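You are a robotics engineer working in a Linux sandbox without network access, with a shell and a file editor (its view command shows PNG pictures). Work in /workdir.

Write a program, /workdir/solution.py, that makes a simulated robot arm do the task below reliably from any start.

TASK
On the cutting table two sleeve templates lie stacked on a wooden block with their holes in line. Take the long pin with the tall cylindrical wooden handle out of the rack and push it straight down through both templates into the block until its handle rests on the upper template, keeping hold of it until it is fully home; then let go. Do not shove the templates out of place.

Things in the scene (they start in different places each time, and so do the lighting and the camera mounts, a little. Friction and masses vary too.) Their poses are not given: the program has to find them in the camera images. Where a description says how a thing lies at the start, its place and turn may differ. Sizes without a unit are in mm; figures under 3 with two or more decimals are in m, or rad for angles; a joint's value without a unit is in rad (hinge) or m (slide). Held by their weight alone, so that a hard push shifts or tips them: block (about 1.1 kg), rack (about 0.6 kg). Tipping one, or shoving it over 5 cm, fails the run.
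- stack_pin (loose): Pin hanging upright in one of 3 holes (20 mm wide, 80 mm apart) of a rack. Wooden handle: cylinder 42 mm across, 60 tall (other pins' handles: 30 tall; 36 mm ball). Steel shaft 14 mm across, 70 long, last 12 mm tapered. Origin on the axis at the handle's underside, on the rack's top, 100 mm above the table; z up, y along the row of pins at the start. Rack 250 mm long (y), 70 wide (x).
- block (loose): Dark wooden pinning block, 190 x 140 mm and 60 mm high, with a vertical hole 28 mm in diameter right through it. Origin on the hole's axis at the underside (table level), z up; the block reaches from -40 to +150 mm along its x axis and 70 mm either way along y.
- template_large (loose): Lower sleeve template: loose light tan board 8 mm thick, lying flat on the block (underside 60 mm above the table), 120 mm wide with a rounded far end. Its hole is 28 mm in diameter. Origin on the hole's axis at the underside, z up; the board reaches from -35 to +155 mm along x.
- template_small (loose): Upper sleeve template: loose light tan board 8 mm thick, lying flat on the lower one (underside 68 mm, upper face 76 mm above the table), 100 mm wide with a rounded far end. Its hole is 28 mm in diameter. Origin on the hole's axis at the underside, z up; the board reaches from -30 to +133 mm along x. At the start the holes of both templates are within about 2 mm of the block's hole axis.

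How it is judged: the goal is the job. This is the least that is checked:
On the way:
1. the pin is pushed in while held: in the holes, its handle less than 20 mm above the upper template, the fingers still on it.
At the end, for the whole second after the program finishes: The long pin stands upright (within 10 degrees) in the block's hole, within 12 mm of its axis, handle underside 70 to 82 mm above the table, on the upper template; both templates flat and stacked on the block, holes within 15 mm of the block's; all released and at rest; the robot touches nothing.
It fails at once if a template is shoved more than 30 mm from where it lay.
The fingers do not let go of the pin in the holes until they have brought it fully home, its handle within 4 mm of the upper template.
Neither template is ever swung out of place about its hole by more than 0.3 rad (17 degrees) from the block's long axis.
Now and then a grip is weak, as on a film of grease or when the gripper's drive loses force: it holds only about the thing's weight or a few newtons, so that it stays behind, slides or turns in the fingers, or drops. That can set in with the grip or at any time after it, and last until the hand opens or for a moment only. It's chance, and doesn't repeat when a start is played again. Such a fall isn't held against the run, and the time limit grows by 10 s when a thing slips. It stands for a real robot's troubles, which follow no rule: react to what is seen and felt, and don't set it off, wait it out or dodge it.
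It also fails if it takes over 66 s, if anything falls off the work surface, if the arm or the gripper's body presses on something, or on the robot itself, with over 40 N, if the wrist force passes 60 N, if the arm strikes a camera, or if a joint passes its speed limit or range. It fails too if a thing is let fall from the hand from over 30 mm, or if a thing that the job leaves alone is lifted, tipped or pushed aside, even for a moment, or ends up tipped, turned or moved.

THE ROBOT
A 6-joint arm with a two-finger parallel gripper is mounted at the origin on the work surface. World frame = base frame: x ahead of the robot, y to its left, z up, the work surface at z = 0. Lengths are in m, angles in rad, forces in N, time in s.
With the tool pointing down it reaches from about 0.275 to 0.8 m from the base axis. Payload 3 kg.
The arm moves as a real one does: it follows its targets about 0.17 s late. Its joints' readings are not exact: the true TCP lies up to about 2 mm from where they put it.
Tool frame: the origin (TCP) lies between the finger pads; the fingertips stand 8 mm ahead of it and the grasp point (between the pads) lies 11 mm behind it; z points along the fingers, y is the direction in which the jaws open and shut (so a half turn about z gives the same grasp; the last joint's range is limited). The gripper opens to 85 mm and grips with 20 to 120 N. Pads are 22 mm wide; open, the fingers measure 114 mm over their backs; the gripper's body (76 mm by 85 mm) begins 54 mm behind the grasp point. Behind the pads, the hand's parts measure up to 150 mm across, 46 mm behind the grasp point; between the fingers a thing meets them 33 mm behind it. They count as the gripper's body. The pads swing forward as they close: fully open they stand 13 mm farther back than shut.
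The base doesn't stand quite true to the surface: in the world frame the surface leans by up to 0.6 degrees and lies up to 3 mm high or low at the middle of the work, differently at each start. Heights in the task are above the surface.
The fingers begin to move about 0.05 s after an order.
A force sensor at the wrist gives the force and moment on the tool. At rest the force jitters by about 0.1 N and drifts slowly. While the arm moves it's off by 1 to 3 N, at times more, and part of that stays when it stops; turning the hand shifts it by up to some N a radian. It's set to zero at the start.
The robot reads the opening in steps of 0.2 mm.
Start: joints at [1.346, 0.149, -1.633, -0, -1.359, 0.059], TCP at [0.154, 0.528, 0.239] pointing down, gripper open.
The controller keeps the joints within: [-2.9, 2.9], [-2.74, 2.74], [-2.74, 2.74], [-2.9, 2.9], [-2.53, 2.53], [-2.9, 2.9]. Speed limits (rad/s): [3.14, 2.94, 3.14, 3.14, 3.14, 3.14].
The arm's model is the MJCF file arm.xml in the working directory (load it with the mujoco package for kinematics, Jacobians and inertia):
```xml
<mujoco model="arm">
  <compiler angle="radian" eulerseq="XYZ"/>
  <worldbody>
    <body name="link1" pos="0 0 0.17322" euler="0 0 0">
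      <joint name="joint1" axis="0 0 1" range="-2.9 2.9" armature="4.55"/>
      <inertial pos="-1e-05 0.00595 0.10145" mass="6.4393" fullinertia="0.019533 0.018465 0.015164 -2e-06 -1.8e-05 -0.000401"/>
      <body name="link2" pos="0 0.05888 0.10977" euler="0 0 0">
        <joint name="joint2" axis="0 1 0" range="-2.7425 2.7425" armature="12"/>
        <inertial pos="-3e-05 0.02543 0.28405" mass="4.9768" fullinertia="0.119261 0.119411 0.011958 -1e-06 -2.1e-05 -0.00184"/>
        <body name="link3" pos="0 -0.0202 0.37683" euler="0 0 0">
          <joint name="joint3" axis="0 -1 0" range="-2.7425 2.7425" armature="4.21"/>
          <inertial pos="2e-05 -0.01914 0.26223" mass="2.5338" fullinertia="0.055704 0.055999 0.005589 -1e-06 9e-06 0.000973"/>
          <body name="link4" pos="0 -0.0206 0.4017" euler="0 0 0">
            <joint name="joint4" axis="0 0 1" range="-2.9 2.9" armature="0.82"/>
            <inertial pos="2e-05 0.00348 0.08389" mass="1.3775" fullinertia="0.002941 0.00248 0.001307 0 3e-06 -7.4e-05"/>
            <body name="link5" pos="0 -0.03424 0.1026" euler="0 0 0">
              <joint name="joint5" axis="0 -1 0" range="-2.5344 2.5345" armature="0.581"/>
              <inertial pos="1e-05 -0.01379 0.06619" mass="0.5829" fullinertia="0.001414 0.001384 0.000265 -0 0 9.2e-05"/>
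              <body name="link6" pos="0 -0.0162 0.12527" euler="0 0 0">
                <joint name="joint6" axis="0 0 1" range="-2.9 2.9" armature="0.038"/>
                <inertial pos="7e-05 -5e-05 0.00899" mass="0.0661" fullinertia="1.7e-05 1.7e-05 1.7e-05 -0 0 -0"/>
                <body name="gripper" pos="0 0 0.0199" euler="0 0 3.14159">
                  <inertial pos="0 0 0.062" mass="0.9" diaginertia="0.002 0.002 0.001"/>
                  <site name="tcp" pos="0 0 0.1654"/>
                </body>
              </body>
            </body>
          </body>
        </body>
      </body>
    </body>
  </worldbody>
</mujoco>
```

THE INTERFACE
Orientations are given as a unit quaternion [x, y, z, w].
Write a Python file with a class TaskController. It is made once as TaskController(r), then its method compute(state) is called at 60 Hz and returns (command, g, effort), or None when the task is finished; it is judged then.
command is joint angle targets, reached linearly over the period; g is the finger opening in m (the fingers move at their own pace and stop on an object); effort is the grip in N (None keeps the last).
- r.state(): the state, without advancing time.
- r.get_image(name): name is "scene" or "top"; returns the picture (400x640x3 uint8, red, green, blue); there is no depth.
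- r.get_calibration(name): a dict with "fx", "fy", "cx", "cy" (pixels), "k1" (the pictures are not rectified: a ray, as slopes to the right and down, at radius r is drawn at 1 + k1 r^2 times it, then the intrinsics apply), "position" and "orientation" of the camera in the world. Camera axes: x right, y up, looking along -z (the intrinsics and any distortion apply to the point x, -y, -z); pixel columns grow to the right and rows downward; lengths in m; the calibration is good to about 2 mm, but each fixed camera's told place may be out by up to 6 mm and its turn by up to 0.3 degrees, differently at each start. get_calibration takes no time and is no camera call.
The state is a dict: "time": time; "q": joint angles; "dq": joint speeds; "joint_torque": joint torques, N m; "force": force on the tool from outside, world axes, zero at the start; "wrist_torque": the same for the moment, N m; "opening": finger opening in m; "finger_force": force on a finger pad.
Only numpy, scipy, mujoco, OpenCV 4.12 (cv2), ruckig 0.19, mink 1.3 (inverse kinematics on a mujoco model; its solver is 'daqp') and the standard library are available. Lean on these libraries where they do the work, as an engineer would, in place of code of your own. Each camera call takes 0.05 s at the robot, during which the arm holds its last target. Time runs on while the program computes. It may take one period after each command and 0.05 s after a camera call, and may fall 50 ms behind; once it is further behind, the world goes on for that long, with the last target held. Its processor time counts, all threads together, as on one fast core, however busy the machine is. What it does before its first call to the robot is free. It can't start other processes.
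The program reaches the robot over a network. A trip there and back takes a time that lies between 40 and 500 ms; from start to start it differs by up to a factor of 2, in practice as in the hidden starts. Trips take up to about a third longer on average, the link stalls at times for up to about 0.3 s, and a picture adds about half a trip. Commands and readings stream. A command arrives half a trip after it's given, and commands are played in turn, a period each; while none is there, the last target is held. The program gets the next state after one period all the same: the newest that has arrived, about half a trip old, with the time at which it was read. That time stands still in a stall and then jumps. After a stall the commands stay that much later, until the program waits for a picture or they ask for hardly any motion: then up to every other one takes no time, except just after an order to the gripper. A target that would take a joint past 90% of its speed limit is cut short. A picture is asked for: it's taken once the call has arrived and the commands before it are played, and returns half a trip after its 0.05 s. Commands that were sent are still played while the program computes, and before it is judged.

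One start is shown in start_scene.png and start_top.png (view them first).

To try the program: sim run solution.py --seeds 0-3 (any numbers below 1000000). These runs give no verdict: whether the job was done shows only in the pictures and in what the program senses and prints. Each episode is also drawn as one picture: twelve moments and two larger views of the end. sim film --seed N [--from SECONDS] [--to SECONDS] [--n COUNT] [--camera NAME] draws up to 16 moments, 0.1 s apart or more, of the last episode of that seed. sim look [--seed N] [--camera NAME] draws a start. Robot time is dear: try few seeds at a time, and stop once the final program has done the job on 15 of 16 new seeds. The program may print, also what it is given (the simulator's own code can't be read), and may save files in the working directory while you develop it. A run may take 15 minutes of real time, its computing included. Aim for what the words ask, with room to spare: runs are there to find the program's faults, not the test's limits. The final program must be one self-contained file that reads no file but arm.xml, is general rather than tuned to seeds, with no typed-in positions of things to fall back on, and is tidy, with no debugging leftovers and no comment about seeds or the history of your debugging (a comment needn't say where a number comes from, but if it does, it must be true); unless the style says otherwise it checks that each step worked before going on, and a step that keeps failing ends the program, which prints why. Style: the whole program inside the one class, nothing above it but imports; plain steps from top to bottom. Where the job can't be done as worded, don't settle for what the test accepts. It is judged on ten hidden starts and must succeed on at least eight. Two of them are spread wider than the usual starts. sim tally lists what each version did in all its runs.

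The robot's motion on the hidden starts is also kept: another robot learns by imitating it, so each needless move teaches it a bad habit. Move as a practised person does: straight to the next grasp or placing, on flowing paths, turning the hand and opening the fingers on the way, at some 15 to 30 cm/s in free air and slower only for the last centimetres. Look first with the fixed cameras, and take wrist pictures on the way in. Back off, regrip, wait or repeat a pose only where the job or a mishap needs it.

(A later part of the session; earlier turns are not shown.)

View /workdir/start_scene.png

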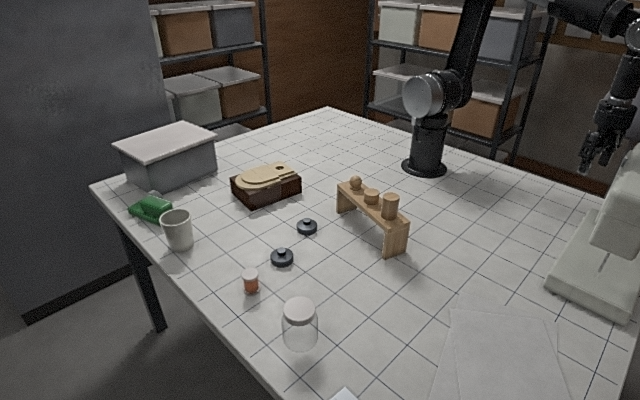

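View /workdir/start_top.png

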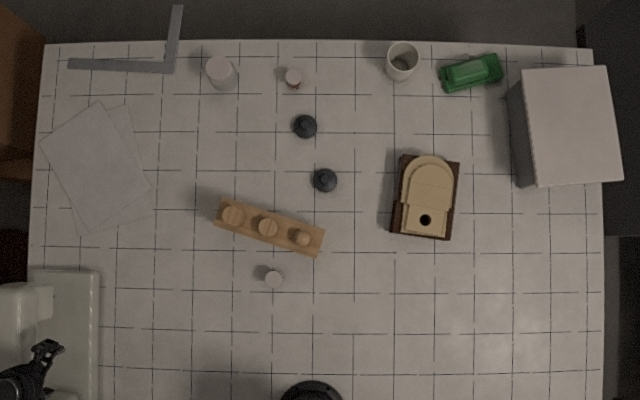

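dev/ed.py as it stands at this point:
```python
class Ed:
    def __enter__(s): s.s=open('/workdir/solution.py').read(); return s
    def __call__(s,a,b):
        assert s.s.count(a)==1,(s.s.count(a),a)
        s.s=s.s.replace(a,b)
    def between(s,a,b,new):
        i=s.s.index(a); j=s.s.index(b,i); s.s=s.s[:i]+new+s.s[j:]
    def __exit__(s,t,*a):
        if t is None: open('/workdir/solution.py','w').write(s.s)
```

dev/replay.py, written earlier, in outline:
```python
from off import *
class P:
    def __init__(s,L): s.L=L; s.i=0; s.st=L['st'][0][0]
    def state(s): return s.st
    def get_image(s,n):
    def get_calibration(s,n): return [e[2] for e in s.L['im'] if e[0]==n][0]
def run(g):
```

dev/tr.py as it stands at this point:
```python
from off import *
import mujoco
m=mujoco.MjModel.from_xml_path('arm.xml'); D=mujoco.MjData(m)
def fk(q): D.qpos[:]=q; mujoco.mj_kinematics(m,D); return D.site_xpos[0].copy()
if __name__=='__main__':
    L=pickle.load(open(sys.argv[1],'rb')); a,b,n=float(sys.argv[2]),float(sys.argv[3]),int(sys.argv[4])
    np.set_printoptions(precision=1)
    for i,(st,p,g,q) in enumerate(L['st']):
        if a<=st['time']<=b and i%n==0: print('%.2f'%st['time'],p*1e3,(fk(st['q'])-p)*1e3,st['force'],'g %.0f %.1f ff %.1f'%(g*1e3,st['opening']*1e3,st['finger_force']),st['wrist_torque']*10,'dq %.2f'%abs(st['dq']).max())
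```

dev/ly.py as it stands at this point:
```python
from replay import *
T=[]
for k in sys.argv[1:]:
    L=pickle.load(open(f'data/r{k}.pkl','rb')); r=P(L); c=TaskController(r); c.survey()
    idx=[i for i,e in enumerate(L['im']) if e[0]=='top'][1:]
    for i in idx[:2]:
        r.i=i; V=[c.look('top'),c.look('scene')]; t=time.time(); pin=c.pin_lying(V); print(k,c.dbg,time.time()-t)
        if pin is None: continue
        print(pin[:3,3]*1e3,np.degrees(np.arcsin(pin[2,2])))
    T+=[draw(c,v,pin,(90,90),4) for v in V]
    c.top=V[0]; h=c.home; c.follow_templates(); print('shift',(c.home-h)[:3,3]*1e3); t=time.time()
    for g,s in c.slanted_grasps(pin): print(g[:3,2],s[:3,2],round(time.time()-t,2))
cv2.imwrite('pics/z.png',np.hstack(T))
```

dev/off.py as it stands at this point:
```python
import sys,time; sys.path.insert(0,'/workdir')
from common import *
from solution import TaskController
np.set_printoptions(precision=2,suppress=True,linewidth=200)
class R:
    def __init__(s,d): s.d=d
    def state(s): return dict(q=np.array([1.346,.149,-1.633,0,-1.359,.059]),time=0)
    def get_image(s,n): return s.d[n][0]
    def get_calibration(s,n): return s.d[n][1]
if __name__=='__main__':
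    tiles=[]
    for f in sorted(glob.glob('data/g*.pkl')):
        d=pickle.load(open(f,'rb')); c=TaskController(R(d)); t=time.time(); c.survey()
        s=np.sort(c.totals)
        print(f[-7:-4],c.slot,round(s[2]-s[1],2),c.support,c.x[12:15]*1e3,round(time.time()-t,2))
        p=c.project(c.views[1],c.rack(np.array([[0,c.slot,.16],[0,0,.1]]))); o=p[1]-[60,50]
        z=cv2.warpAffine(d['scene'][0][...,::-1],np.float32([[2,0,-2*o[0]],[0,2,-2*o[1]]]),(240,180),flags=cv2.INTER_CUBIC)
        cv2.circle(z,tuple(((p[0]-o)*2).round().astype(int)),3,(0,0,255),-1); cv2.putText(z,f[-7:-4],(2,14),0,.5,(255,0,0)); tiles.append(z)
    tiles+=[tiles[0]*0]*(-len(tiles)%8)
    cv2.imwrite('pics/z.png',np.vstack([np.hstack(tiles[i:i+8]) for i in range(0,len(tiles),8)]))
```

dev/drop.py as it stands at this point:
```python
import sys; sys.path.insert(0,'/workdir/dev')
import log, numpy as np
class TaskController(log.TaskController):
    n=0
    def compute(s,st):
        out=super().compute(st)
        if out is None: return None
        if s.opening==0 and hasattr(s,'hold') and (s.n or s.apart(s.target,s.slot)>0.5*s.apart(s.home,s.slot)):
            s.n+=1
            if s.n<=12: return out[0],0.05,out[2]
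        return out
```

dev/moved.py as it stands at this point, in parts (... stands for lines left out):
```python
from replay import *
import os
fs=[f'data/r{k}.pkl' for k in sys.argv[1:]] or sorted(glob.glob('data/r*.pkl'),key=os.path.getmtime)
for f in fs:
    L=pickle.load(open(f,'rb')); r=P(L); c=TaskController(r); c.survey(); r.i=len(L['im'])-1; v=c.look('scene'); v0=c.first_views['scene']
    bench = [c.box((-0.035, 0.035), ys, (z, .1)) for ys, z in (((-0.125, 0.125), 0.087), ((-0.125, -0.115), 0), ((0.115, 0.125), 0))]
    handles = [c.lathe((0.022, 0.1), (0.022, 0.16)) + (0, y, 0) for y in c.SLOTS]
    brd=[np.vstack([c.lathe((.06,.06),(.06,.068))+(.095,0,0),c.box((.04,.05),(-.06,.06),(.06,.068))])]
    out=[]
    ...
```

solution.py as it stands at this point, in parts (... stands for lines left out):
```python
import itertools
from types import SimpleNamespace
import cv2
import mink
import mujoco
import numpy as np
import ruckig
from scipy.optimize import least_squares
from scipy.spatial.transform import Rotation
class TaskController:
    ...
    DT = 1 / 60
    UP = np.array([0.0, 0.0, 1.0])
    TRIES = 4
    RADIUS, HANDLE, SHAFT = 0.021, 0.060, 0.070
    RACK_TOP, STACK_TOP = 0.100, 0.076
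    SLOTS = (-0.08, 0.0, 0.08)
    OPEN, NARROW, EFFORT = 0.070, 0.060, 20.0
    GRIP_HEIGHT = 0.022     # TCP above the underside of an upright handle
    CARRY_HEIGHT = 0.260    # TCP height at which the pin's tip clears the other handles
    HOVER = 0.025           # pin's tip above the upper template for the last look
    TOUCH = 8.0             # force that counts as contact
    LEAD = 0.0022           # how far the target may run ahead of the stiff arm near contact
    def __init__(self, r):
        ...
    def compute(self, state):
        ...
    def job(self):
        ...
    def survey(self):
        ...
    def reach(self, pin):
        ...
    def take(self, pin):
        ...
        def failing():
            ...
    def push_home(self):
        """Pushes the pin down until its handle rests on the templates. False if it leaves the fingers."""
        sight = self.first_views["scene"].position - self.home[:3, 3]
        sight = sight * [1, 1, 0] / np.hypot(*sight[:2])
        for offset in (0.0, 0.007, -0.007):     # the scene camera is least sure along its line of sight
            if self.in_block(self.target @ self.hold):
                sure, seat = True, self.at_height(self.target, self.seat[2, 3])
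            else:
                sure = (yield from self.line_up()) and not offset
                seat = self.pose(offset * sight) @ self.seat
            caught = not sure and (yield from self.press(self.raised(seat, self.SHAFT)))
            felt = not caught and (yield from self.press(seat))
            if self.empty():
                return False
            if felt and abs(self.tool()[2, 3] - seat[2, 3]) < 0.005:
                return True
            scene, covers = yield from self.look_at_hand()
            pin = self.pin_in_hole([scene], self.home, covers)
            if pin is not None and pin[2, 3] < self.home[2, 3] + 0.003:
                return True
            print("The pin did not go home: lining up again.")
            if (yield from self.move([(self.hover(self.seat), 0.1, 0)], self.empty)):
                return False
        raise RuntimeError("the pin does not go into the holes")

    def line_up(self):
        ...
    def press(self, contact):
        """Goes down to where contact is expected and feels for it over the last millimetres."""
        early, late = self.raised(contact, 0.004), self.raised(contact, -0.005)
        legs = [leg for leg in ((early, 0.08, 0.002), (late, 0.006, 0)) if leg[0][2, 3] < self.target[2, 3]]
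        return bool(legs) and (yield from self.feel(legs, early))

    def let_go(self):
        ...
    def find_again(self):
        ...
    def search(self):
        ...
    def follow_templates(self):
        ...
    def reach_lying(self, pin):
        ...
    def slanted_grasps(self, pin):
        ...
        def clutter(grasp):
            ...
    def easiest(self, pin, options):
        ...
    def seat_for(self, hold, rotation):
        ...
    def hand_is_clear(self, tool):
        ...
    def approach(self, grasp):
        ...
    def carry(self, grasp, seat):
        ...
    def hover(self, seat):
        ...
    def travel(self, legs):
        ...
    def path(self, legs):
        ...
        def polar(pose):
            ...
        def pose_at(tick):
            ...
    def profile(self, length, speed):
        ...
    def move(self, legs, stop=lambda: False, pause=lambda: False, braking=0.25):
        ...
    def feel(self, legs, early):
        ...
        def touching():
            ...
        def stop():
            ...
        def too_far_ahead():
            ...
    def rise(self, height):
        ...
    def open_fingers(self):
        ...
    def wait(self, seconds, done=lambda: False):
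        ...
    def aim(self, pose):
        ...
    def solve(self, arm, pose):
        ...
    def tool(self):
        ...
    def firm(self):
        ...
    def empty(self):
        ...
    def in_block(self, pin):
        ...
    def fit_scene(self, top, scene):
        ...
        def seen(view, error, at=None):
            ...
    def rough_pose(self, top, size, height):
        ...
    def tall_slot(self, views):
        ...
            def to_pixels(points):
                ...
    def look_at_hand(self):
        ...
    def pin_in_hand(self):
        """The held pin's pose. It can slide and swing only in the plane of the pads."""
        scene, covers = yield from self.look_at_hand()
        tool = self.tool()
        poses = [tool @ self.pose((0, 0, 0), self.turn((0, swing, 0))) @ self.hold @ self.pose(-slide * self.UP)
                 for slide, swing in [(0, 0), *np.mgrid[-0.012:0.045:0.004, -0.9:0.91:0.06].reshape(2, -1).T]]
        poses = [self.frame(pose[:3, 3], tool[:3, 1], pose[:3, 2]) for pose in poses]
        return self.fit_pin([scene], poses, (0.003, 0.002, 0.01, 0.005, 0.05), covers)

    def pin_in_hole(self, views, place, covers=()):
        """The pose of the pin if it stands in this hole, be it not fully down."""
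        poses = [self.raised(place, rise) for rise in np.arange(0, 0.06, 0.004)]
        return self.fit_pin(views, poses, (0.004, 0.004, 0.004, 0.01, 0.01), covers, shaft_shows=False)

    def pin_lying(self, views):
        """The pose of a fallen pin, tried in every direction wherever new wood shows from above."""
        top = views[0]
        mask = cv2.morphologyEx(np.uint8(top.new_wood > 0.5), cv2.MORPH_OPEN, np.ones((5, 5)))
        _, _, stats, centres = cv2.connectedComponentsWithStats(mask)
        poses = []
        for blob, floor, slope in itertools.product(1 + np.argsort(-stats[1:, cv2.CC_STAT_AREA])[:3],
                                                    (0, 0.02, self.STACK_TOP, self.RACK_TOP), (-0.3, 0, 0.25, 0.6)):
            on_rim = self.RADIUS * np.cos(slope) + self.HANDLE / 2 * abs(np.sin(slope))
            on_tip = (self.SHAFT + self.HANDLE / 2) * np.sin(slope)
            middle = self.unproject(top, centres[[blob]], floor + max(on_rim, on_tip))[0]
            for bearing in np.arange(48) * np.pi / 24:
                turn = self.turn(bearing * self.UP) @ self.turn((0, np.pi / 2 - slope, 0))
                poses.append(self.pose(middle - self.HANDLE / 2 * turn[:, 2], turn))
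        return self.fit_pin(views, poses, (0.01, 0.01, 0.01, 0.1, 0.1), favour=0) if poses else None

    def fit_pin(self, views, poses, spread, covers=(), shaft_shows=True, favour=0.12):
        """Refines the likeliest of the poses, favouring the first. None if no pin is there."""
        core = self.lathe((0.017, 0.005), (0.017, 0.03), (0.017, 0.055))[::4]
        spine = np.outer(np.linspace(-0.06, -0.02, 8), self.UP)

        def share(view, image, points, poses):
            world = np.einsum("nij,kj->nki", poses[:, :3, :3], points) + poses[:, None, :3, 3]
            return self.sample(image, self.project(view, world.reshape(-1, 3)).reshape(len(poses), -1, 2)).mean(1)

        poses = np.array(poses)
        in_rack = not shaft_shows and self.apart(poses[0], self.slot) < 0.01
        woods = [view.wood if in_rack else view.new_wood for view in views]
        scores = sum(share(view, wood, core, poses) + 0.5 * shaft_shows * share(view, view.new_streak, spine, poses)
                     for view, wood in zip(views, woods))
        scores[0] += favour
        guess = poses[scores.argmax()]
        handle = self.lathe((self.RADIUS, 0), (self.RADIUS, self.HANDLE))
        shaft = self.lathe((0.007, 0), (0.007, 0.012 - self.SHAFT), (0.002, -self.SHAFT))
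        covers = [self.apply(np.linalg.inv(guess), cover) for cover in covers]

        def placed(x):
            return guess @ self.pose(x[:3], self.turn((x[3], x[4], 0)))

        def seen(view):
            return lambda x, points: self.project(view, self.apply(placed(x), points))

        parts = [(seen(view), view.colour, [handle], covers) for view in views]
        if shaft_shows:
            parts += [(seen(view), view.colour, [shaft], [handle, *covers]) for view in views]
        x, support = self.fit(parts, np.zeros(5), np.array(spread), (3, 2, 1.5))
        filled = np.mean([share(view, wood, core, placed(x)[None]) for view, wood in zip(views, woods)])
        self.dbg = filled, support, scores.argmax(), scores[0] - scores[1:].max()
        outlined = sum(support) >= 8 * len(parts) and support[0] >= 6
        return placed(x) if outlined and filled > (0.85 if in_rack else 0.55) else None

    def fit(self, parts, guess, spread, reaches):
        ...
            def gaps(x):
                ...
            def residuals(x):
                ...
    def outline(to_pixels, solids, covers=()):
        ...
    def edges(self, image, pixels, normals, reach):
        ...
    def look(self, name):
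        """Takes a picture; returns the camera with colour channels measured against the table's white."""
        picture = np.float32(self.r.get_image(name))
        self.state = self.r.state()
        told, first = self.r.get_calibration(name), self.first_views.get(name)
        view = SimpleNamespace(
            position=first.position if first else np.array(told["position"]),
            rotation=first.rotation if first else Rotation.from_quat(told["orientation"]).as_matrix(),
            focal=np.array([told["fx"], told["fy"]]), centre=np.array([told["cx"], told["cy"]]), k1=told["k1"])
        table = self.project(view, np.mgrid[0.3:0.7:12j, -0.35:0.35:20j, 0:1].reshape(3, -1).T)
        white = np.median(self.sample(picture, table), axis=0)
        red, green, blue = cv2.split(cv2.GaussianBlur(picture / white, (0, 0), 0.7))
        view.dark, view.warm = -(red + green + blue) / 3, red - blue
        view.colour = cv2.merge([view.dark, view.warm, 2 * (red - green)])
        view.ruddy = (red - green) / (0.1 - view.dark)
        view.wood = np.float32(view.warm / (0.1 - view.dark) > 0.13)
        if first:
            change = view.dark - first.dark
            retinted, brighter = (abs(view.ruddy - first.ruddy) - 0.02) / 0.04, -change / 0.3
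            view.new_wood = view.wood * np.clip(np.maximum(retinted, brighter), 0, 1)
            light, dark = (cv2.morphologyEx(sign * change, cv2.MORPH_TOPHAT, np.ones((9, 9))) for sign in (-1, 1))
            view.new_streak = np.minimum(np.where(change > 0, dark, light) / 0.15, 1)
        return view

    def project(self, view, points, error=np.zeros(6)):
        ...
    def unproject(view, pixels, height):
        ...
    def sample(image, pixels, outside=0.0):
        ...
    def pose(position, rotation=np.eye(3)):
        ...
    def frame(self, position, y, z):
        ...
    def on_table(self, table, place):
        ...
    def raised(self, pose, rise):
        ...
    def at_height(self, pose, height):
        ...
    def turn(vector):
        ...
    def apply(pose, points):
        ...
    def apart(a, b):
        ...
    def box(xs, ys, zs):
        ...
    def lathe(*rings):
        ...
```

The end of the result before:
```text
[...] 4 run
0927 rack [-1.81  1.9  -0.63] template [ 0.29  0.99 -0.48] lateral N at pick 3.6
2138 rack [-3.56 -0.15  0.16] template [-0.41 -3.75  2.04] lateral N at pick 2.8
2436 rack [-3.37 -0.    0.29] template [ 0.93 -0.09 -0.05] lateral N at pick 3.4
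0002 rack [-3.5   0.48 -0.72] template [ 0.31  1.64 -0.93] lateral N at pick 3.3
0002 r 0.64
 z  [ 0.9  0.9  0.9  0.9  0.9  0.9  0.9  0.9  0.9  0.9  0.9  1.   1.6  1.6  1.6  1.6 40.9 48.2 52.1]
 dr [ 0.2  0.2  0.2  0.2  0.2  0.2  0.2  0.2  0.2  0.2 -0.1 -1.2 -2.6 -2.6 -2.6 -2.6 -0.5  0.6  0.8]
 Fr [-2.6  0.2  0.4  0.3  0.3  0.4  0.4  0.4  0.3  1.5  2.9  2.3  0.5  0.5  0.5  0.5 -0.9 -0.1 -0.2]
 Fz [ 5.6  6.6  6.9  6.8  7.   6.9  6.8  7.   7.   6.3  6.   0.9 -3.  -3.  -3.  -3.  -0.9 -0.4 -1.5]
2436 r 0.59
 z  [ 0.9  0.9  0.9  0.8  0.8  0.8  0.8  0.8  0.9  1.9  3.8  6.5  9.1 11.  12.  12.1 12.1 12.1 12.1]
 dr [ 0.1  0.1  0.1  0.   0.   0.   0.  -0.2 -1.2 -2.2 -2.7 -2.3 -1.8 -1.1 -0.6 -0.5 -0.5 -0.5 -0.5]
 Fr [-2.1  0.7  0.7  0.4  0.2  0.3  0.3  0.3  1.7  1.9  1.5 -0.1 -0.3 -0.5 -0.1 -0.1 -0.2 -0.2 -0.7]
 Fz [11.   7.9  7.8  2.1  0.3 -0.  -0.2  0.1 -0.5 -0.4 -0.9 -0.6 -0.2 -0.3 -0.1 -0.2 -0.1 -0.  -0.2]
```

```bash
cd /workdir; python - <<'E'
import sys; sys.path.insert(0,'dev')
from ed import Ed
with Ed() as e:
    e('''            # Rising a little offsets the pads' forward swing and frees the joints before the lift.
''','')
    e('''            yield from self.move([(self.raised(grasp, 0.003), 0.01, 0)])
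            yield from self.wait(1.2,''','''            yield from self.wait(1.5,''')
    e("(self.raised(grasp, 0.01), 0.03, 0.002)","(self.raised(grasp, 0.008), 0.03, 0.002)")
E
cat > dev/hz.py <<'E'
from replay import *
from tr import fk
T=[]
for k in sys.argv[1:]:
    L=pickle.load(open(f'data/r{k}.pkl','rb')); r=P(L); c=TaskController(r); c.survey(); S=L['st']
    i=next(i for i,e in enumerate(L['im']) if i>1 and 30<e[3]['opening']*1e3<45)
    th=L['im'][i][3]['time']
    g=[s[0] for s in S if s[0]['time']<th and s[0]['finger_force']>15 and abs(fk(s[0]['q'])[2]-.122)<.006 and abs(s[0]['dq']).max()<.01][-1]
    c.state=g; hold=c.hold=np.linalg.inv(c.tool())@c.slot
    zc=min(fk(s[0]['q'])[2] for s in S if s[0]['time']>th and s[0]['finger_force']>3)-c.home[2,3]
    V=[]; lk=c.look; c.look=lambda n:(V.append(lk(n)),V[-1])[1]; F=c.fit; o=[]
    for sel in ((0,1),(0,),(1,)):
        X=[]
        def f(parts,*a):
            x,s=F([parts[j] for j in sel],*a); X.append(x); return x,[20,20]
        c.fit=f; r.i=i; pin=run(c.pin_in_hand()); o.append((hold[2,3]-X[0][2]-zc)*1e3)
        if len(sel)==2: T.append(draw(c,V[-1],pin if pin is not None else c.tool()@hold,(36,70),6))
    print(k,'grasp-contact %.1f'%((hold[2,3]-zc)*1e3),'vision-contact',np.array(o),'%.2f'%c.dbg[0],'home z %.1f slot z %.1f'%(c.home[2,3]*1e3,c.slot[2,3]*1e3))
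cv2.imwrite('pics/z.png',np.hstack(T))
E
python dev/hz.py 2436 2138 0927 0002 8907 5544 2714 5652
```

View /workdir/pics/z.png

```text
2436 grasp-contact -0.6 vision-contact [-1.9  -1.82 -0.2 ] 0.45 home z 75.9 slot z 99.4
2138 grasp-contact -1.1 vision-contact [-3.9  -4.1  -1.79] 0.77 home z 74.5 slot z 98.2
0927 grasp-contact -3.5 vision-contact [-6.47 -6.7  -5.99] 0.71 home z 75.7 slot z 99.2
0002 grasp-contact 8.2 vision-contact [4.84 4.8  5.32] 0.70 home z 75.9 slot z 97.5
8907 grasp-contact 0.5 vision-contact [-4.16 -4.54 -1.06] 0.88 home z 76.6 slot z 101.4
5544 grasp-contact 0.5 vision-contact [-4.62 -4.4  -3.62] 0.82 home z 74.2 slot z 98.4
2714 grasp-contact 3.2 vision-contact [-2.06 -2.57 -0.62] 0.75 home z 75.2 slot z 101.0
5652 grasp-contact -1.2 vision-contact [-3.36 -3.58 -2.32] 0.73 home z 73.9 slot z 97.4
```

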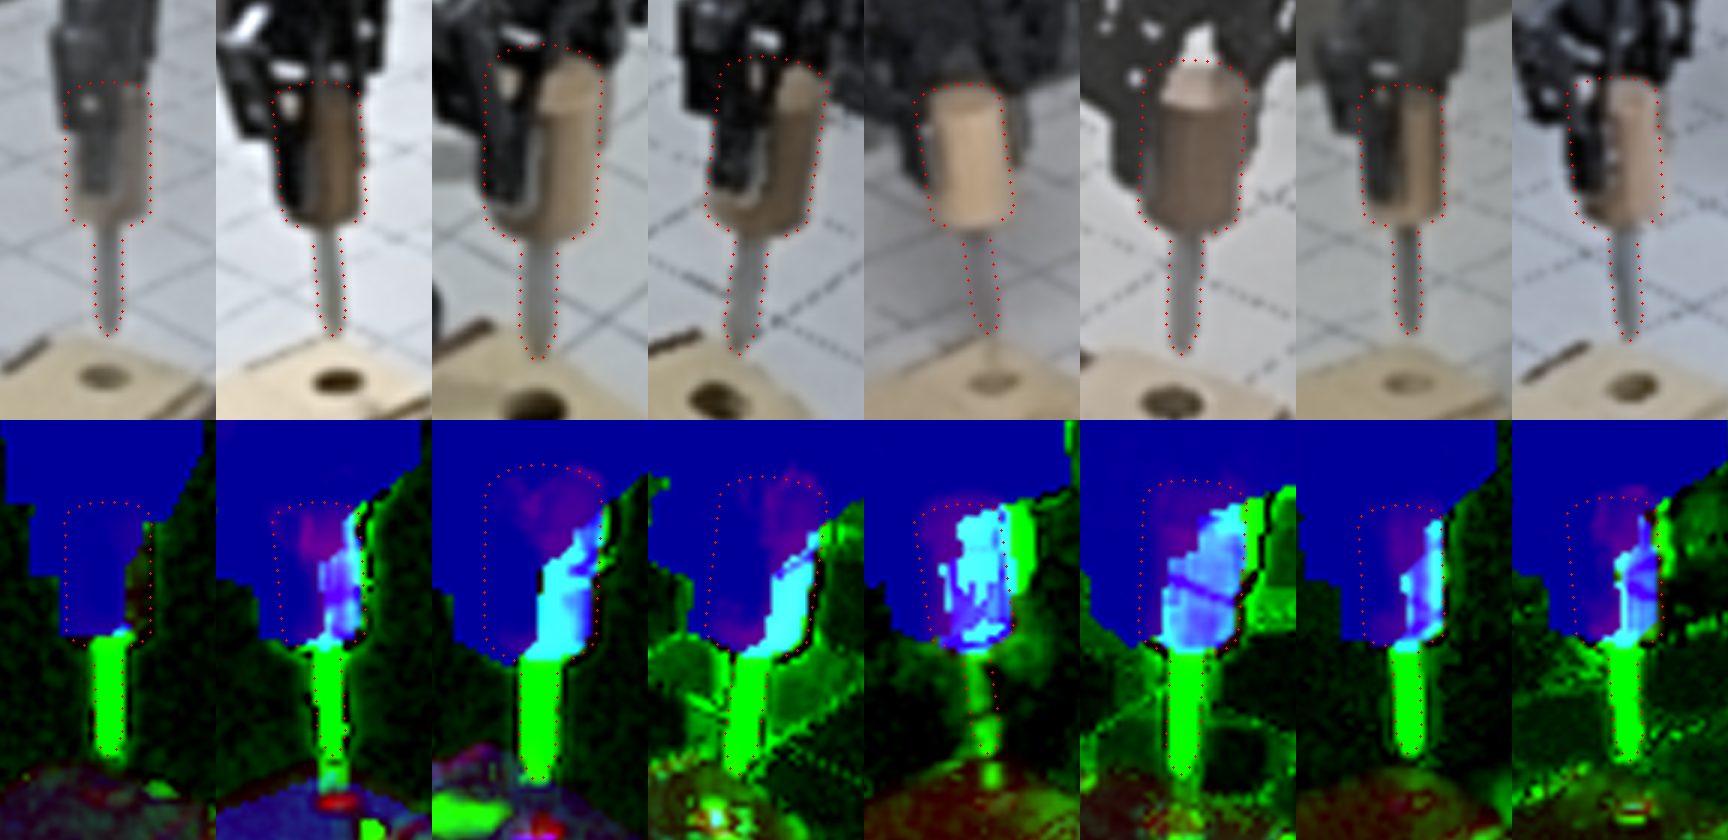

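```bash
cd /workdir; python - <<'E'
import sys; sys.path.insert(0,'dev')
from ed import Ed
with Ed() as e:
    e.between("    def fit_pin(self","        handle = self.lathe((self.RADIUS, 0), (self.RADIUS, self.HANDLE))\n        shaft",'''    def likeness(self, view, wood, poses):
        """For each pose of the pin: how full of wood its handle is, how its rim fits, and its shaft."""
        origins, axes = poses[:, :3, 3], poses[:, :3, 2]
        sight = view.position - origins
        sideways = np.cross(axes, sight * np.sign((sight * axes).sum(1, keepdims=True)))
        sideways /= np.linalg.norm(sideways, axis=1, keepdims=True)
        frames = np.stack([np.cross(sideways, axes), sideways, axes], axis=1)

        def share(image, points):
            pixels = self.project(view, (points @ frames + origins[:, None]).reshape(-1, 3))
            return self.sample(image, pixels.reshape(len(poses), -1, 2)).mean(1)

        def spine(*heights):
            return share(view.new_streak, np.outer(heights, self.UP))

        arc = self.lathe((0.02, 0))[[-6, -3, 0, 3, 6]]
        filled = share(wood, self.lathe((0.017, 0.005), (0.017, 0.03), (0.017, 0.055))[::4])
        rim = share(wood, arc + 0.005 * self.UP) - share(wood, arc - 0.006 * self.UP)
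        shaft = spine(-0.025, -0.035, -0.045, -0.055, -0.063) - 0.4 * spine(-0.076, -0.082)
        return filled, rim, shaft

    def fit_pin(self, views, poses, spread, covers=(), shaft_shows=True, favour=0.15):
        """Refines the likeliest of the poses, favouring the first. None if no pin is there."""
        poses = np.array(poses)
        in_rack = not shaft_shows and self.apart(poses[0], self.slot) < 0.01
        woods = [view.wood if in_rack else view.new_wood for view in views]
        scores = (1, 0.4, 0.6 * shaft_shows) @ np.sum([self.likeness(*pair, poses) for pair in zip(views, woods)], 0)
        scores[0] += favour
        guess = poses[scores.argmax()]
''')
    e("share(view, wood, core, placed(x)[None]) for view, wood in zip(views, woods)","self.likeness(*pair, placed(x)[None])[0] for pair in zip(views, woods)")
    e("(0.85 if in_rack else 0.55)","(0.85 if in_rack else 0.5)")
    e("view.wood = np.float32(view.warm / (0.1 - view.dark) > 0.13)","view.wood = np.clip((view.warm / (0.1 - view.dark) - 0.05) / 0.08, 0, 1)")
    e("- 0.02) / 0.04,","- 0.015) / 0.035,")
    e('''        return self.fit_pin([scene], poses, (0.003, 0.002, 0.01, 0.005, 0.05), covers)
''','''        pin = self.fit_pin([scene], poses, (0.003, 0.002, 0.01, 0.005, 0.05), covers)
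        return None if pin is None else self.raised(pin, -0.003)    # the fit reads about 3 mm high
''')
    e("self.raised(contact, 0.004), self.raised(contact, -0.005)","self.raised(contact, 0.005), self.raised(contact, -0.005)")
    e("seat[2, 3]) < 0.005:","seat[2, 3]) < 0.006:")
    e('''            print("The pin did not go home: lining up again.")
            if (yield''','''            print("The pin is not home yet: trying again.")
            if pin is not None and not (caught or felt):
                self.seat = self.raised(self.target, self.home[2, 3] - pin[2, 3])
            elif (yield''')
E
cat > dev/slide.py <<'E'
from replay import *
from tr import fk
import os
for f in sorted(glob.glob('data/r*.pkl'),key=os.path.getmtime):
    if f[-8:-4] in('1727','9104') : continue
    L=pickle.load(open(f,'rb')); r=P(L); c=TaskController(r); c.survey(); S=L['st']
    i=next(i for i,e in enumerate(L['im']) if i>1 and 30<e[3]['opening']*1e3<45); th=L['im'][i][3]['time']
    c.state=[s[0] for s in S if s[0]['time']<th and s[0]['finger_force']>15 and abs(fk(s[0]['q'])[2]-.122)<.006 and abs(s[0]['dq']).max()<.01][-1]
    hold=np.linalg.inv(c.tool())@c.slot; o=[]
    for sl,sw in((0,0),(.005,0),(.01,0),(.018,0),(.03,0),(-.007,0),(0,.08),(0,-.17),(.015,.4)):
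        c.hold=c.pose((0,0,0),c.turn((0,-sw,0)))@hold@c.pose(sl*c.UP); r.i=i; pin=run(c.pin_in_hand())
        if sl==sw==0: ref=pin; d=c.dbg
        o.append(-1 if pin is None else np.linalg.norm(c.apply(pin,-.07*c.UP)-c.apply(ref,-.07*c.UP))*1e3)
    r.i=len(L['im'])-1; v=c.look('scene'); p=c.pin_in_hole([v],c.home); dd=c.dbg; q=c.pin_in_hole([v],c.slot)
    print(f[-8:-4],np.array(o),'%.2f'%d[0],[int(a) for a in d[1]],d[2],'%.2f'%d[3],'| home %.2f'%dd[0],(p-c.home)[:3,3]*1e3,'| empty slot',q is None,'%.2f'%c.dbg[0],int(c.dbg[1][0]))
E
python dev/slide.py; python dev/ly.py 9104 1727 | grep -v "^\[ 0"; cat > dev/ts.py <<'E'
from off import *
exp=[-1,-1,1,0,0,1,0,-1,1,-1,-1,1,0,-1,0,-1,-1,0,-1,1,1,-1,-1,0]
for k in range(24):
    c=TaskController(R(load(k))); c.survey(); s=(np.linalg.inv(c.rack)@c.slot)[1,3]
    v=c.look('scene'); p=c.pin_in_hole([v],c.slot)
    print(round(s/.08)==exp[k], None if p is None else (p-c.slot)[:3,3]*1e3,'%.2f'%c.dbg[0],int(c.dbg[1][0]),c.pin_in_hole([v],c.home) is None,end=' | ')
E
python dev/ts.py
```

```text
8907 [0.   6.99 2.99 2.99 2.99 6.99 4.49 8.05 5.69] 0.85 [17, 16] 0 0.03 | home 0.99 [0.07 0.03 0.07] | empty slot True 0.51 5
3839 [0.   0.71 0.13 0.13 0.13 0.1  0.36 0.1  0.18] 0.69 [14, 19] 77 -0.09 | home 0.98 [-1.36 -0.42 -0.2 ] | empty slot True 0.50 4
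9202 [ 0.   72.08 72.45 72.45 72.45 72.08  6.73 14.43  6.92] 0.95 [16, 15] 0 0.13 | home 0.95 [ 0.07 -0.69  0.6 ] | empty slot True 0.85 6
7968 [0.   1.55 1.68 1.68 1.68 0.2  0.4  0.61 2.36] 0.74 [16, 17] 79 -0.07 | home 0.98 [-1.02 -1.31  0.37] | empty slot True 0.49 1
2714 [0.   0.44 0.35 0.35 0.35 0.13 0.36 0.2  0.65] 0.76 [16, 18] 0 0.15 | home 1.01 [ 0.16 -0.74  0.24] | empty slot True 0.54 8
5652 [0.   0.24 0.86 0.86 0.86 0.35 1.61 1.76 0.76] 0.76 [14, 18] 0 0.08 | home 0.99 [-0.03 -1.14  0.69] | empty slot True 0.57 6
5544 [0.   0.33 0.28 0.28 0.28 0.33 1.08 1.69 0.34] 0.82 [12, 20] 0 0.05 | home 1.01 [-0.09 -0.01 -0.64] | empty slot True 0.33 3
2103 [0.   0.6  0.24 0.24 0.24 0.26 0.43 0.22 0.96] 0.71 [11, 21] 77 -0.10 | home 0.99 [-0.63 -0.89 -0.52] | empty slot True 0.40 3
0927 [0.   0.28 1.68 1.68 1.68 1.56 1.83 0.22 0.58] 0.73 [13, 20] 0 0.15 | home 0.99 [-0.34  0.01  3.03] | empty slot True 0.34 12
2138 [0.   0.18 1.17 1.17 1.17 1.22 1.71 0.07 0.82] 0.77 [15, 17] 0 0.14 | home 1.00 [-0.13 -1.32  1.03] | empty slot True 0.44 8
2436 [0.   0.21 0.73 0.73 0.73 0.74 1.35 0.64 1.26] 0.58 [15, 17] 0 0.05 | home 0.90 [-1.45  0.7  -0.22] | empty slot True 0.47 3
0002 [0.   0.21 0.69 0.69 0.69 0.69 1.17 0.56 0.98] 0.70 [17, 17] 0 0.13 | home 0.99 [-1.36 -0.44  0.88] | empty slot True 0.37 12
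9104 (np.float32(1.0047851), [np.int64(27), np.int64(19), np.int64(10), np.int64(11)], np.int64(116), np.float64(-1.5182984486222266)) 0.15969228744506836
[455.43 -38.19  16.51] 13.250166536995648
9104 (np.float32(1.0046647), [np.int64(25), np.int64(18), np.int64(9), np.int64(11)], np.int64(116), np.float64(-1.4790151596069339)) 0.1593761444091797
[455.25 -38.17  16.88] 13.349144130602275
shift [-0.1   0.18  0.  ]
[-0.01  0.01 -1.  ] [ 0.    0.98 -0.22] 1.37
[-0.01  0.01 -1.  ] [ 0.    0.98 -0.22] 1.5
[-0.01  0.01 -1.  ] [ 0.69  0.69 -0.22] 1.74
1727 (np.float32(0.9441738), [np.int64(21), np.int64(14), np.int64(7), np.int64(4)], np.int64(132), np.float64(-1.703225512802601)) 0.14867520332336426
[587.28 -85.68  14.93] 12.675442400031045
1727 (np.float32(0.94970214), [np.int64(19), np.int64(15), np.int64(6), np.int64(5)], np.int64(132), np.float64(-1.6279007524251938)) 0.15819311141967773
[587.85 -84.69  15.16] 12.467002294123482
shift [ 0.01 -0.15  0.  ]
True [ 0.17 -1.09 -0.11] 1.00 30 True | True [ 0.44  0.23 -1.38] 1.01 25 True | True [-0.69  0.38 -1.24] 1.00 31 True | True [ 0.93  0.29 -1.8 ] 1.00 22 True | True [-0.32  0.74 -0.87] 1.00 37 True | True [-0.14 -0.77  0.24] 1.00 33 True | True [ 0.35 -1.14 -0.09] 1.00 34 True | True [ 0.08 -0.73  0.72] 0.97 18 True | True [-0.69 -0.63  0.72] 1.00 37 True | True [-0.88 -0.02 -0.57] 1.01 30 True | True [ 0.11 -0.06 -0.26] 1.01 29 True | True [ 0.19 -0.64 -0.19] 1.01 28 True | True [-0.71  0.37 -1.2 ] 1.00 37 True | True [ 0.59 -0.72 -1.9 ] 1.00 37 True | True [-1.05 -0.11 -0.5 ] 1.00 30 True | True [-0.3   0.54 -2.01] 1.01 33 True | True [ 0.93 -0.14 -1.55] 1.01 28 True | True [-1.18 -0.01 -0.3 ] 1.00 39 True | True [-0.97 -0.5   0.74] 0.99 36 True | True [-0.93 -0.06  0.33] 1.00 37 True | True [-0.18  0.83 -1.07] 0.98 38 True | True [-0.44 -0.33 -0.43] 1.00 36 True | True [-0.24 -0.8   1.08] 1.00 24 True | True [-0.17 -0.31  0.23] 1.00 21 True |
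```

```bash
cd /workdir; cat > dev/two.py <<'E'
from replay import *
from tr import fk
T=[]
for k in sys.argv[1:]:
    L=pickle.load(open(f'data/r{k}.pkl','rb')); r=P(L); c=TaskController(r); c.survey(); S=L['st']
    i=next(i for i,e in enumerate(L['im']) if i>1 and 30<e[3]['opening']*1e3<45); th=L['im'][i][3]['time']
    c.state=[s[0] for s in S if s[0]['time']<th and s[0]['finger_force']>15 and abs(fk(s[0]['q'])[2]-.122)<.006 and abs(s[0]['dq']).max()<.01][-1]
    hold=np.linalg.inv(c.tool())@c.slot;V=[]; lk=c.look; c.look=lambda n:(V.append(lk(n)),V[-1])[1]
    for sl in (0,.01):
        c.hold=hold@c.pose(sl*c.UP); r.i=i; pin=run(c.pin_in_hand()); print(c.dbg); T.append(draw(c,V[-1],c.raised(pin,.003),(64,70),6))
cv2.imwrite('pics/z.png',np.hstack(T))
E
python dev/two.py 9202 8907
```

View /workdir/pics/z.png

```text
(np.float32(0.94756615), [np.int64(16), np.int64(15)], np.int64(0), np.float64(0.1273116230964657))
(np.float32(0.90720624), [np.int64(15), np.int64(9)], np.int64(185), np.float64(-0.4312971115112305))
(np.float32(0.85120803), [np.int64(17), np.int64(16)], np.int64(0), np.float64(0.030836749076843306))
(np.float32(0.84659725), [np.int64(18), np.int64(15)], np.int64(170), np.float64(-0.45560958981514))
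```

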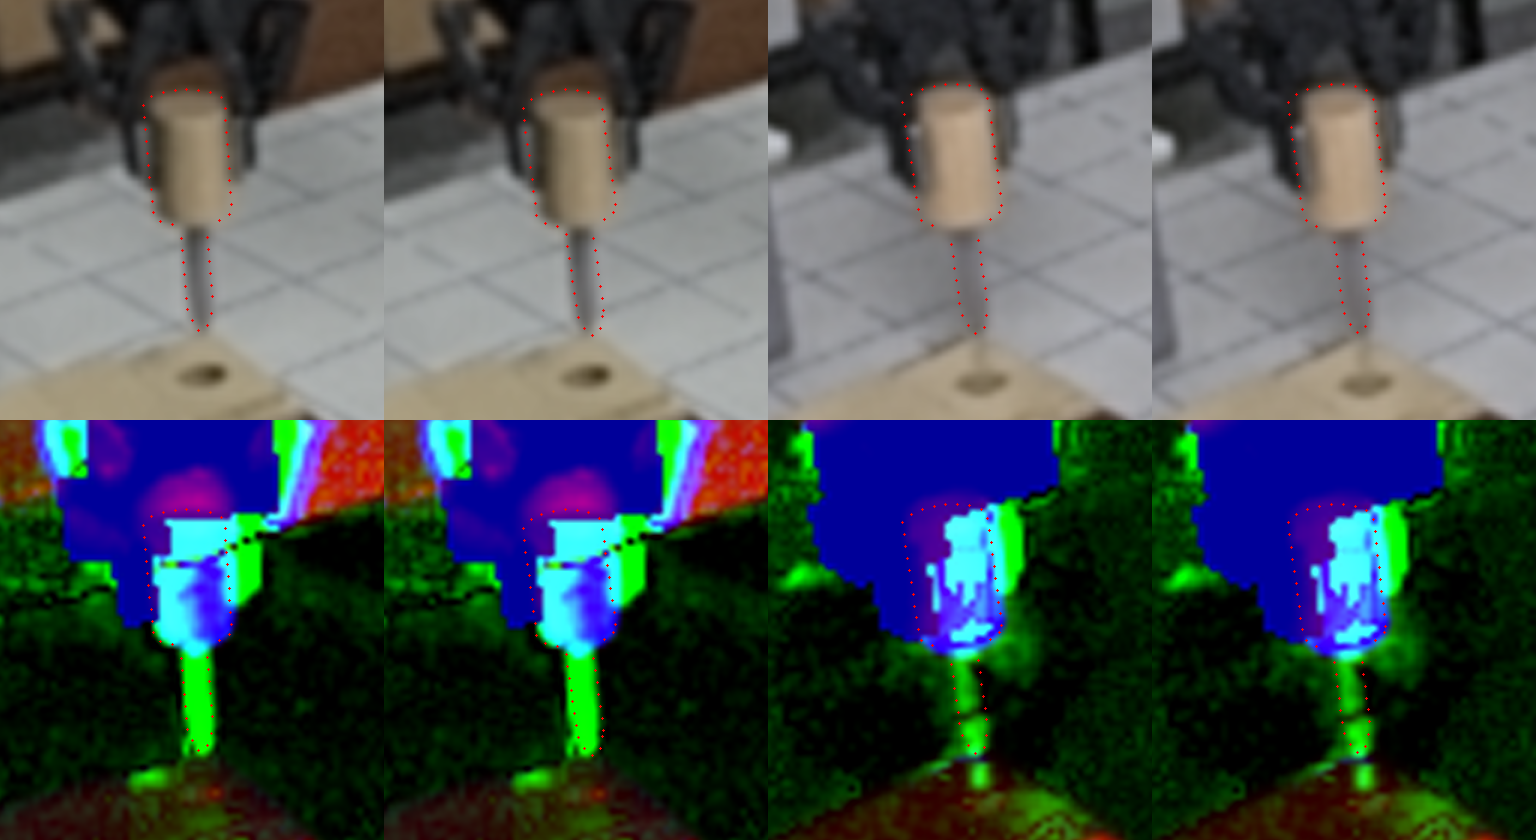

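```bash
cd /workdir; python - <<'E'
import sys; sys.path.insert(0,'dev')
from ed import Ed
with Ed() as e:
    e.between("        poses = [tool @ self.pose((0, 0, 0), self.turn((0, swing","        return None if pin is None else self.raised",'''        shifts = np.vstack([(0, 0), np.mgrid[-0.012:0.045:0.004, -0.9:0.91:0.06].reshape(2, -1).T])
        poses = [tool @ self.pose((0, 0, 0), self.turn((0, swing, 0))) @ self.hold @ self.pose(-slide * self.UP)
                 for slide, swing in shifts]
        poses = [self.frame(pose[:3, 3], tool[:3, 1], pose[:3, 2]) for pose in poses]
        doubt = 0.15 * shifts.any(1) + 0.7 * abs(shifts[:, 1])
        pin = self.fit_pin([scene], poses, doubt, (0.003, 0.002, 0.01, 0.005, 0.04), covers)
''')
    e('''        poses = [self.raised(place, rise) for rise in np.arange(0, 0.06, 0.004)]
        return self.fit_pin(views, poses, (0.004''','''        rises = np.r_[0, 0.008:0.06:0.004]
        poses = [self.raised(place, rise) for rise in rises]
        return self.fit_pin(views, poses, 0.15 * (rises > 0), (0.004''')
    e("poses, (0.01, 0.01, 0.01, 0.1, 0.1), favour=0)","poses, 0, (0.01, 0.01, 0.01, 0.1, 0.1))")
    e('''poses, spread, covers=(), shaft_shows=True, favour=0.15):
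        """Refines the likeliest of the poses, favouring the first. None if no pin is there."""''','''poses, doubt, spread, covers=(), shaft_shows=True):
        """Refines the pose whose likeness most outweighs its doubt. None if no pin is there."""''')
    e("        scores[0] += favour\n","        scores -= doubt\n")
E
python dev/slide.py | cut -c1-130; sed -i 's/0.5\*s.apart/[0.3,0.5,0.7,0.4][s.k%4]*s.apart/' dev/drop.py; sim run dev/drop.py --seeds 12-13;  sim run dev/drop.py --seeds 18-21
```

```text
8907 [ 0.    3.71  3.69  3.69  3.69  3.71  5.44 11.5  12.67] 0.85 [17, 16] 0 0.11 | home 0.99 [0.07 0.03 0.07] | empty slot True 0
3839 [0.   0.08 1.06 1.06 1.06 0.08 1.39 0.34 0.82] 0.69 [15, 20] 78 -0.06 | home 0.98 [-1.36 -0.42 -0.2 ] | empty slot True 0.50 
9202 [ 0.    0.07  0.22  0.22  0.22  0.07  7.17 14.63 35.21] 0.95 [17, 15] 0 0.15 | home 0.95 [ 0.07 -0.69  0.6 ] | empty slot Tru
7968 [0.   0.16 0.15 0.15 0.15 0.16 2.25 1.45 1.2 ] 0.73 [14, 19] 78 -0.05 | home 0.98 [-1.02 -1.31  0.37] | empty slot True 0.49 
2714 [ 0.    0.13  0.18  0.18  0.18  0.33  0.45 -1.    0.92] 0.75 [16, 18] 0 0.15 | home 1.01 [ 0.16 -0.74  0.24] | empty slot Tru
5652 [0.   0.71 0.18 0.18 0.18 0.18 2.24 2.26 1.29] 0.76 [13, 18] 0 0.11 | home 0.99 [-0.03 -1.14  0.69] | empty slot True 0.57 6
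5544 [0.   0.49 0.25 0.25 0.25 0.49 3.05 2.19 4.54] 0.82 [12, 20] 0 0.05 | home 1.01 [-0.09 -0.01 -0.64] | empty slot True 0.33 3
2103 [0.   0.13 0.12 0.12 0.12 0.13 1.28 1.67 1.98] 0.71 [11, 21] 78 -0.09 | home 0.99 [-0.63 -0.89 -0.52] | empty slot True 0.40 
0927 [0.   0.24 0.29 0.29 0.29 0.27 2.19 1.71 0.98] 0.73 [13, 20] 0 0.15 | home 0.99 [0.87 1.01 5.07] | empty slot True 0.34 12
2138 [0.   0.31 0.2  0.2  0.2  0.13 2.13 4.57 0.96] 0.77 [16, 17] 0 0.14 | home 1.00 [-0.13 -1.32  1.03] | empty slot True 0.44 8
2436 [0.   0.16 1.33 1.33 1.33 1.3  1.6  0.97 2.4 ] 0.59 [15, 17] 0 0.09 | home 0.90 [-1.45  0.7  -0.22] | empty slot True 0.47 3
0002 [0.   0.24 1.25 1.25 1.25 1.23 1.29 1.   0.79] 0.70 [18, 17] 0 0.15 | home 0.99 [-1.36 -0.44  0.88] | empty slot True 0.37 12
seed 12: stopped at 53.68 s: the force at the wrist passed 60 N (53.68 s, 0.96 s of it while the program computed)
  peaks (forces smoothed over 0.04 s; joint_speed as a share of its limit): {'wrist_N': 60.95, 'joint_speed': 0.38}
  printed:
    log 1727
    The pin is not in the fingers: looking for it.
    t 8.0 fit None 0.00 [9] 0 0.15
    t 12.4 fit None 0.01 [1, 8] 0 0.12
    t 12.4 fit (array([  39.1, -344.7,  -19.8]), array([600.6, -40.5,  18. ]), array([ -9.8, -56.1,   6.3])) 0.97 [31, 23, 20, 7] 898 -2.66
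    t 12.4 fit None 0.91 [6, 7] 0 0.27
    t 13.4 fit None 0.02 [5, 9] 0 0.08
    t 13.4 fit (array([ 36.4,  29.4, -20.2]), array([600.6, -40.3,  17.6]), array([ -9.7, -56.1,   6.7])) 0.97 [28, 20, 18, 7] 130 -2.17
    t 13.4 fit (array([ 5.5, -3.4,  0.4]), array([593.2, 242. , 100.5]), array([-0.1,  0.2, 57.3])) 0.91 [6, 12] 0 0.27
    t 29.8 fit (array([ 0.1, -0.3,  2.1]), array([ 546.7, -207.4,  175.3]), array([-0.1,  1.8, 57.3])) 0.87 [18, 15] 0 0.15
    t 31.5 press True [-0.4 -0.8  0.6] vs grasp 84.1
    t 32.1 fit (array([-0.3,  1.7, 53.4]), array([ 545.7, -205.6,  130.9]), array([-0.1,  0.2, 57.3])) 0.69 [8] 13 -0.20
    The pin is not home yet: trying again.
    t 33.2 fit (array([ 0.1, -0.5,  2.2]), array([ 545.6, -206.6,  173.5]), array([ 0. ,  2.8, 57.2])) 0.87 [16, 17] 0 0.15
    t 36.1 press False [-0.1 -0.1 -5.1] vs grasp 79.2
    t 38.0 press True [0.1 0.4 2.4] vs grasp 16.6
    t 39.4 fit (array([-2.1,  0.9, 28.6]), array([ 543.9, -206.4,  106.1]), array([-0.1,  0.2, 57.3])) 0.52 [11] 6 -0.13
    The pin is not seen in its place: looking for it.
    t 44.2 fit (array([ 0.5,  4.6, -0.3]), array([ 546.5, -202.7,   77.2]), array([-0.2,  0.2, 57.3])) 0.87 [23, 30] 0 0.18
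    t 44.2 fit None 0.73 [9, 8, 5, 5] 2023 -1.07
    t 44.2 fit (array([ 5. , -3.3,  0.7]), array([592.7, 242.1, 100.8]), array([-0.1,  0.2, 57.3])) 0.91 [7, 11] 0 0.27
    t 45.3 fit (array([ 0.4,  4.3, -0.1]), array([ 546.4, -202.9,   77.4]), array([-0.2,  0.2, 57.3])) 0.88 [21, 30] 0 0.18
    t 45.3 fit None 0.69 [7, 5, 8, 2] 1950 -1.02
    t 45.3 fit (array([ 5.5, -3.3,  0.3]), array([593.2, 242.1, 100.4]), array([-0.1,  0.2, 57.3])) 0.92 [8, 12] 0 0.27
    t 52.8 fit (array([-1.8,  2.3,  3.2]), array([ 541.9, -185.7,  175.9]), array([-0.4, -0.4, 57.3])) 0.93 [13, 16] 0 0.11
seed 13: ran (15.53 s, 0.59 s of it while the program computed)
  peaks (forces smoothed over 0.04 s; joint_speed as a share of its limit): {'wrist_N': 6.62, 'joint_speed': 0.17}
  printed:
    log 1310
    The pin is not in the fingers: looking for it.
    t 8.1 fit None 0.33 [13] 0 0.29
    t 12.6 fit None 0.14 [5, 13] 0 0.22
    t 12.6 fit (array([ 59.7,  -0.3, -15.6]), array([596.6, 239.3,  22.2]), array([-56.5,   1.3,   9.2])) 0.99 [27, 34, 14, 8] 119 -0.42
    t 12.6 fit None 0.72 [3, 11] 0 0.20
    t 14.0 fit None 0.09 [4, 12] 0 0.19
    t 14.0 fit (array([ 60.3,  -0.3, -15.7]), array([597.1, 239.5,  22.1]), array([-56.4,   1.3,  10. ])) 0.99 [22, 31, 16, 8] 119 -0.47
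    t 14.0 fit None 0.72 [3, 10] 0 0.20
    Giving up: the hand cannot get at the pin where it lies.
seed 12 drawn, picture: /workdir/pics/film_47_12.png
seed 13 drawn, picture: /workdir/pics/film_47_13.png
2 run
seed 18: ran (59.36 s, 0.76 s of it while the program computed)
  peaks (forces smoothed over 0.04 s; joint_speed as a share of its limit): {'wrist_N': 12.78, 'joint_speed': 0.4}
  printed:
    log 9401
    The pin is not in the fingers: looking for it.
    t 8.8 fit None -0.00 [8] 0 0.15
    t 13.7 fit None 0.02 [3, 11] 0 0.14
    t 13.7 fit (array([ 10.5, -27.1,  48.2]), array([ 560.2, -108.1,   86. ]), array([14.3, 53.9, 13.3])) 0.63 [17, 11, 10, 1] 490 -1.21
    t 13.7 fit None 0.70 [7, 13] 0 0.24
    t 15.1 fit None 0.03 [1, 13] 0 0.09
    t 15.1 fit (array([ 10.5, -26.9,  47.7]), array([ 560.4, -108. ,   85.4]), array([14.7, 54. , 12.3])) 0.60 [20, 10, 9, 1] 490 -1.13
    t 15.1 fit None 0.69 [7, 12] 0 0.25
    t 30.8 fit None 0.65 [10, 0] 65 -0.16
    t 33.8 press False [-0.  0. -5.] vs grasp 86.7
    t 37.3 press False [-0.  0. -5.] vs grasp 16.7
    t 38.0 fit None 0.56 [6] 7 -0.10
    The pin is not home yet: trying again.
    t 39.9 fit None 0.64 [10, 1] 96 -0.21
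    t 43.1 press False [ 0.1  0.3 -5. ] vs grasp 86.7
    t 46.5 press False [-0.  0. -5.] vs grasp 16.7
    t 47.2 fit None 0.56 [7] 7 -0.04
    The pin is not home yet: trying again.
    t 49.1 fit None 0.66 [9, 1] 96 -0.24
    t 52.4 press False [ 0.   0.2 -5. ] vs grasp 86.7
    t 55.8 press False [ 0.   0.2 -5. ] vs grasp 16.7
    t 56.5 fit None 0.50 [1] 8 -0.15
    The pin is not home yet: trying again.
    Giving up: the pin does not go into the holes.
seed 19: ran (55.27 s, 0.82 s of it while the program computed)
  peaks (forces smoothed over 0.04 s; joint_speed as a share of its limit): {'wrist_N': 33.15, 'joint_speed': 0.51}
  printed:
    log 7689
    The pin is not in the fingers: looking for it.
    t 12.7 fit None 0.04 [4, 11] 0 0.12
    t 12.7 fit (array([ 51.9,  17.1, -10.2]), array([580.8, -37.6,  27.6]), array([-43.5, -35.7, -10.9])) 0.99 [33, 20, 10, 2] 30 -1.72
    t 12.7 fit None 0.77 [13, 7] 0 0.25
    t 14.1 fit None 0.04 [4, 11] 0 0.11
    t 14.1 fit (array([ 51.5,  17.1, -10.9]), array([580.7, -37.5,  26.9]), array([-43.5, -35.8, -10.2])) 0.99 [34, 22, 12, 1] 30 -1.71
    t 14.1 fit None 0.78 [15, 8] 0 0.25
    t 32.0 fit (array([-1.5,  0.5, -1.4]), array([ 508.5, -314.7,  168.1]), array([-0.2, -0.1, 57.3])) 0.97 [21, 16] 0 0.12
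    t 35.0 press False [-0.2 -0.3 -5. ] vs grasp 81.4
    t 35.7 press True [ 2.1 -0.5 61. ] vs grasp 77.4
    t 36.4 fit (array([-1.4, -2.1, 62. ]), array([ 508.2, -316.9,  136. ]), array([-0. , -0.2, 57.3])) 1.01 [11] 13 -0.23
    The pin is not home yet: trying again.
    t 37.7 fit (array([ 2.4, -1.3, 10.8]), array([ 511.9, -315.9,  179.7]), array([-0.4, -0.4, 57.3])) 0.99 [15, 10] 47 -0.37
    t 40.9 press False [ 0.   0.1 -5. ] vs grasp 73.6
    t 42.0 press True [ 1.1  0.3 29.6] vs grasp 38.2
    t 42.7 fit (array([-1. ,  0.5, 28.2]), array([ 508.6, -314.2,  102.2]), array([-0. , -0.2, 57.3])) 0.98 [15] 6 -0.29
    The pin is not home yet: trying again.
    t 44.2 fit (array([-0.6, -2.9,  5.5]), array([ 508.6, -317.8,  174.2]), array([ 4.5,  4.6, 56.9])) 0.98 [21, 3] 80 -0.10
    The pin has shifted in the fingers: correcting.
    t 45.5 fit (array([ 1.8, -0.8,  7.2]), array([ 511.6, -316.1,  176.9]), array([-0.1,  0.1, 57.3])) 0.90 [11, 6] 47 -0.29
    t 48.6 press False [ 0.   0.1 -5. ] vs grasp 67.2
    t 52.0 press True [ 0.   0.2 -4. ] vs grasp -1.9
    t 53.7 fit (array([-2.8,  2.6, -1.1]), array([ 506.7, -312.2,   72.9]), array([-0. , -0.2, 57.3])) 0.98 [24] 0 0.33
    The pin is home.
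seed 20: ran (15.57 s, 0.44 s of it while the program computed)
  peaks (forces smoothed over 0.04 s; joint_speed as a share of its limit): {'wrist_N': 9.17, 'joint_speed': 0.2}
  printed:
    log 7640
    The pin is not in the fingers: looking for it.
    t 8.2 fit None 0.01 [10] 0 0.17
    t 12.9 fit None 0.02 [5, 11] 0 0.12
    t 12.9 fit (array([ 55.3,   7.4, -18.3]), array([ 629.5, -120.1,   19.5]), array([-54.1, -13. ,  13.8])) 0.99 [20, 18, 10, 7] 122 -0.92
    t 12.9 fit None 0.73 [5, 9] 0 0.30
    t 14.0 fit None 0.02 [4, 6] 0 0.10
    t 14.0 fit (array([ 55.9,   7.1, -18.7]), array([ 629.7, -120.6,   19. ]), array([-54.1, -13.1,  13.5])) 0.99 [19, 19, 11, 6] 122 -0.93
    t 14.0 fit None 0.72 [4, 5] 0 0.29
    Giving up: the hand cannot get at the pin where it lies.
seed 21: ran (39.01 s, 0.97 s of it while the program computed)
  peaks (forces smoothed over 0.04 s; joint_speed as a share of its limit): {'wrist_N': 19.58, 'joint_speed': 0.2}
  printed:
    log 6381
    The pin is not in the fingers: looking for it.
    t 9.5 fit None 0.01 [7] 0 0.12
    t 12.8 fit None 0.03 [7, 10] 0 0.13
    t 12.8 fit (array([ 56.2,   2.2, -22.5]), array([457.1,  51. ,  15.3]), array([-54.7,  -2.6,  16.7])) 0.99 [27, 16, 8, 8] 120 -0.74
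    t 12.8 fit None 0.98 [5, 9] 0 0.22
    t 14.1 fit None 0.03 [8, 10] 0 0.12
    t 14.1 fit (array([ 57.7,  -3.5, -18.8]), array([458.4,  45.2,  19. ]), array([-55.3,   6. ,  13.8])) 1.00 [29, 20, 7, 10] 119 -0.77
    t 14.1 fit None 0.99 [5, 10] 0 0.22
    t 15.4 fit None 0.04 [4, 10] 0 0.12
    t 15.4 fit (array([ 57.9,   2.4, -22.1]), array([458.5,  51.2,  15.7]), array([-54.8,  -2.5,  16.7])) 0.99 [28, 20, 9, 9] 120 -0.75
    t 15.4 fit None 0.99 [4, 9] 0 0.22
    t 16.7 fit None 0.03 [9, 11] 0 0.12
    t 16.7 fit (array([ 57.8,   2.4, -22.4]), array([458.3,  51.2,  15.4]), array([-54.7,  -2.7,  16.9])) 0.99 [27, 18, 10, 10] 120 -0.74
    t 16.7 fit (array([ 0.1, -3.6,  4.1]), array([ 550.7, -145.5,  103.5]), array([ 0.1, -0. , 57.3])) 0.99 [6, 10] 0 0.22
    Something is in the way of the fingers.
    Something is in the way of the fingers.
    Something is in the way of the fingers.
    Something is in the way of the fingers.
    Giving up: the hand cannot get at the pin where it lies.
seed 18 drawn, picture: /workdir/pics/film_51_18.png
seed 19 drawn, picture: /workdir/pics/film_51_19.png
seed 20 drawn, picture: /workdir/pics/film_51_20.png
seed 21 drawn, picture: /workdir/pics/film_51_21.png
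4 run
```

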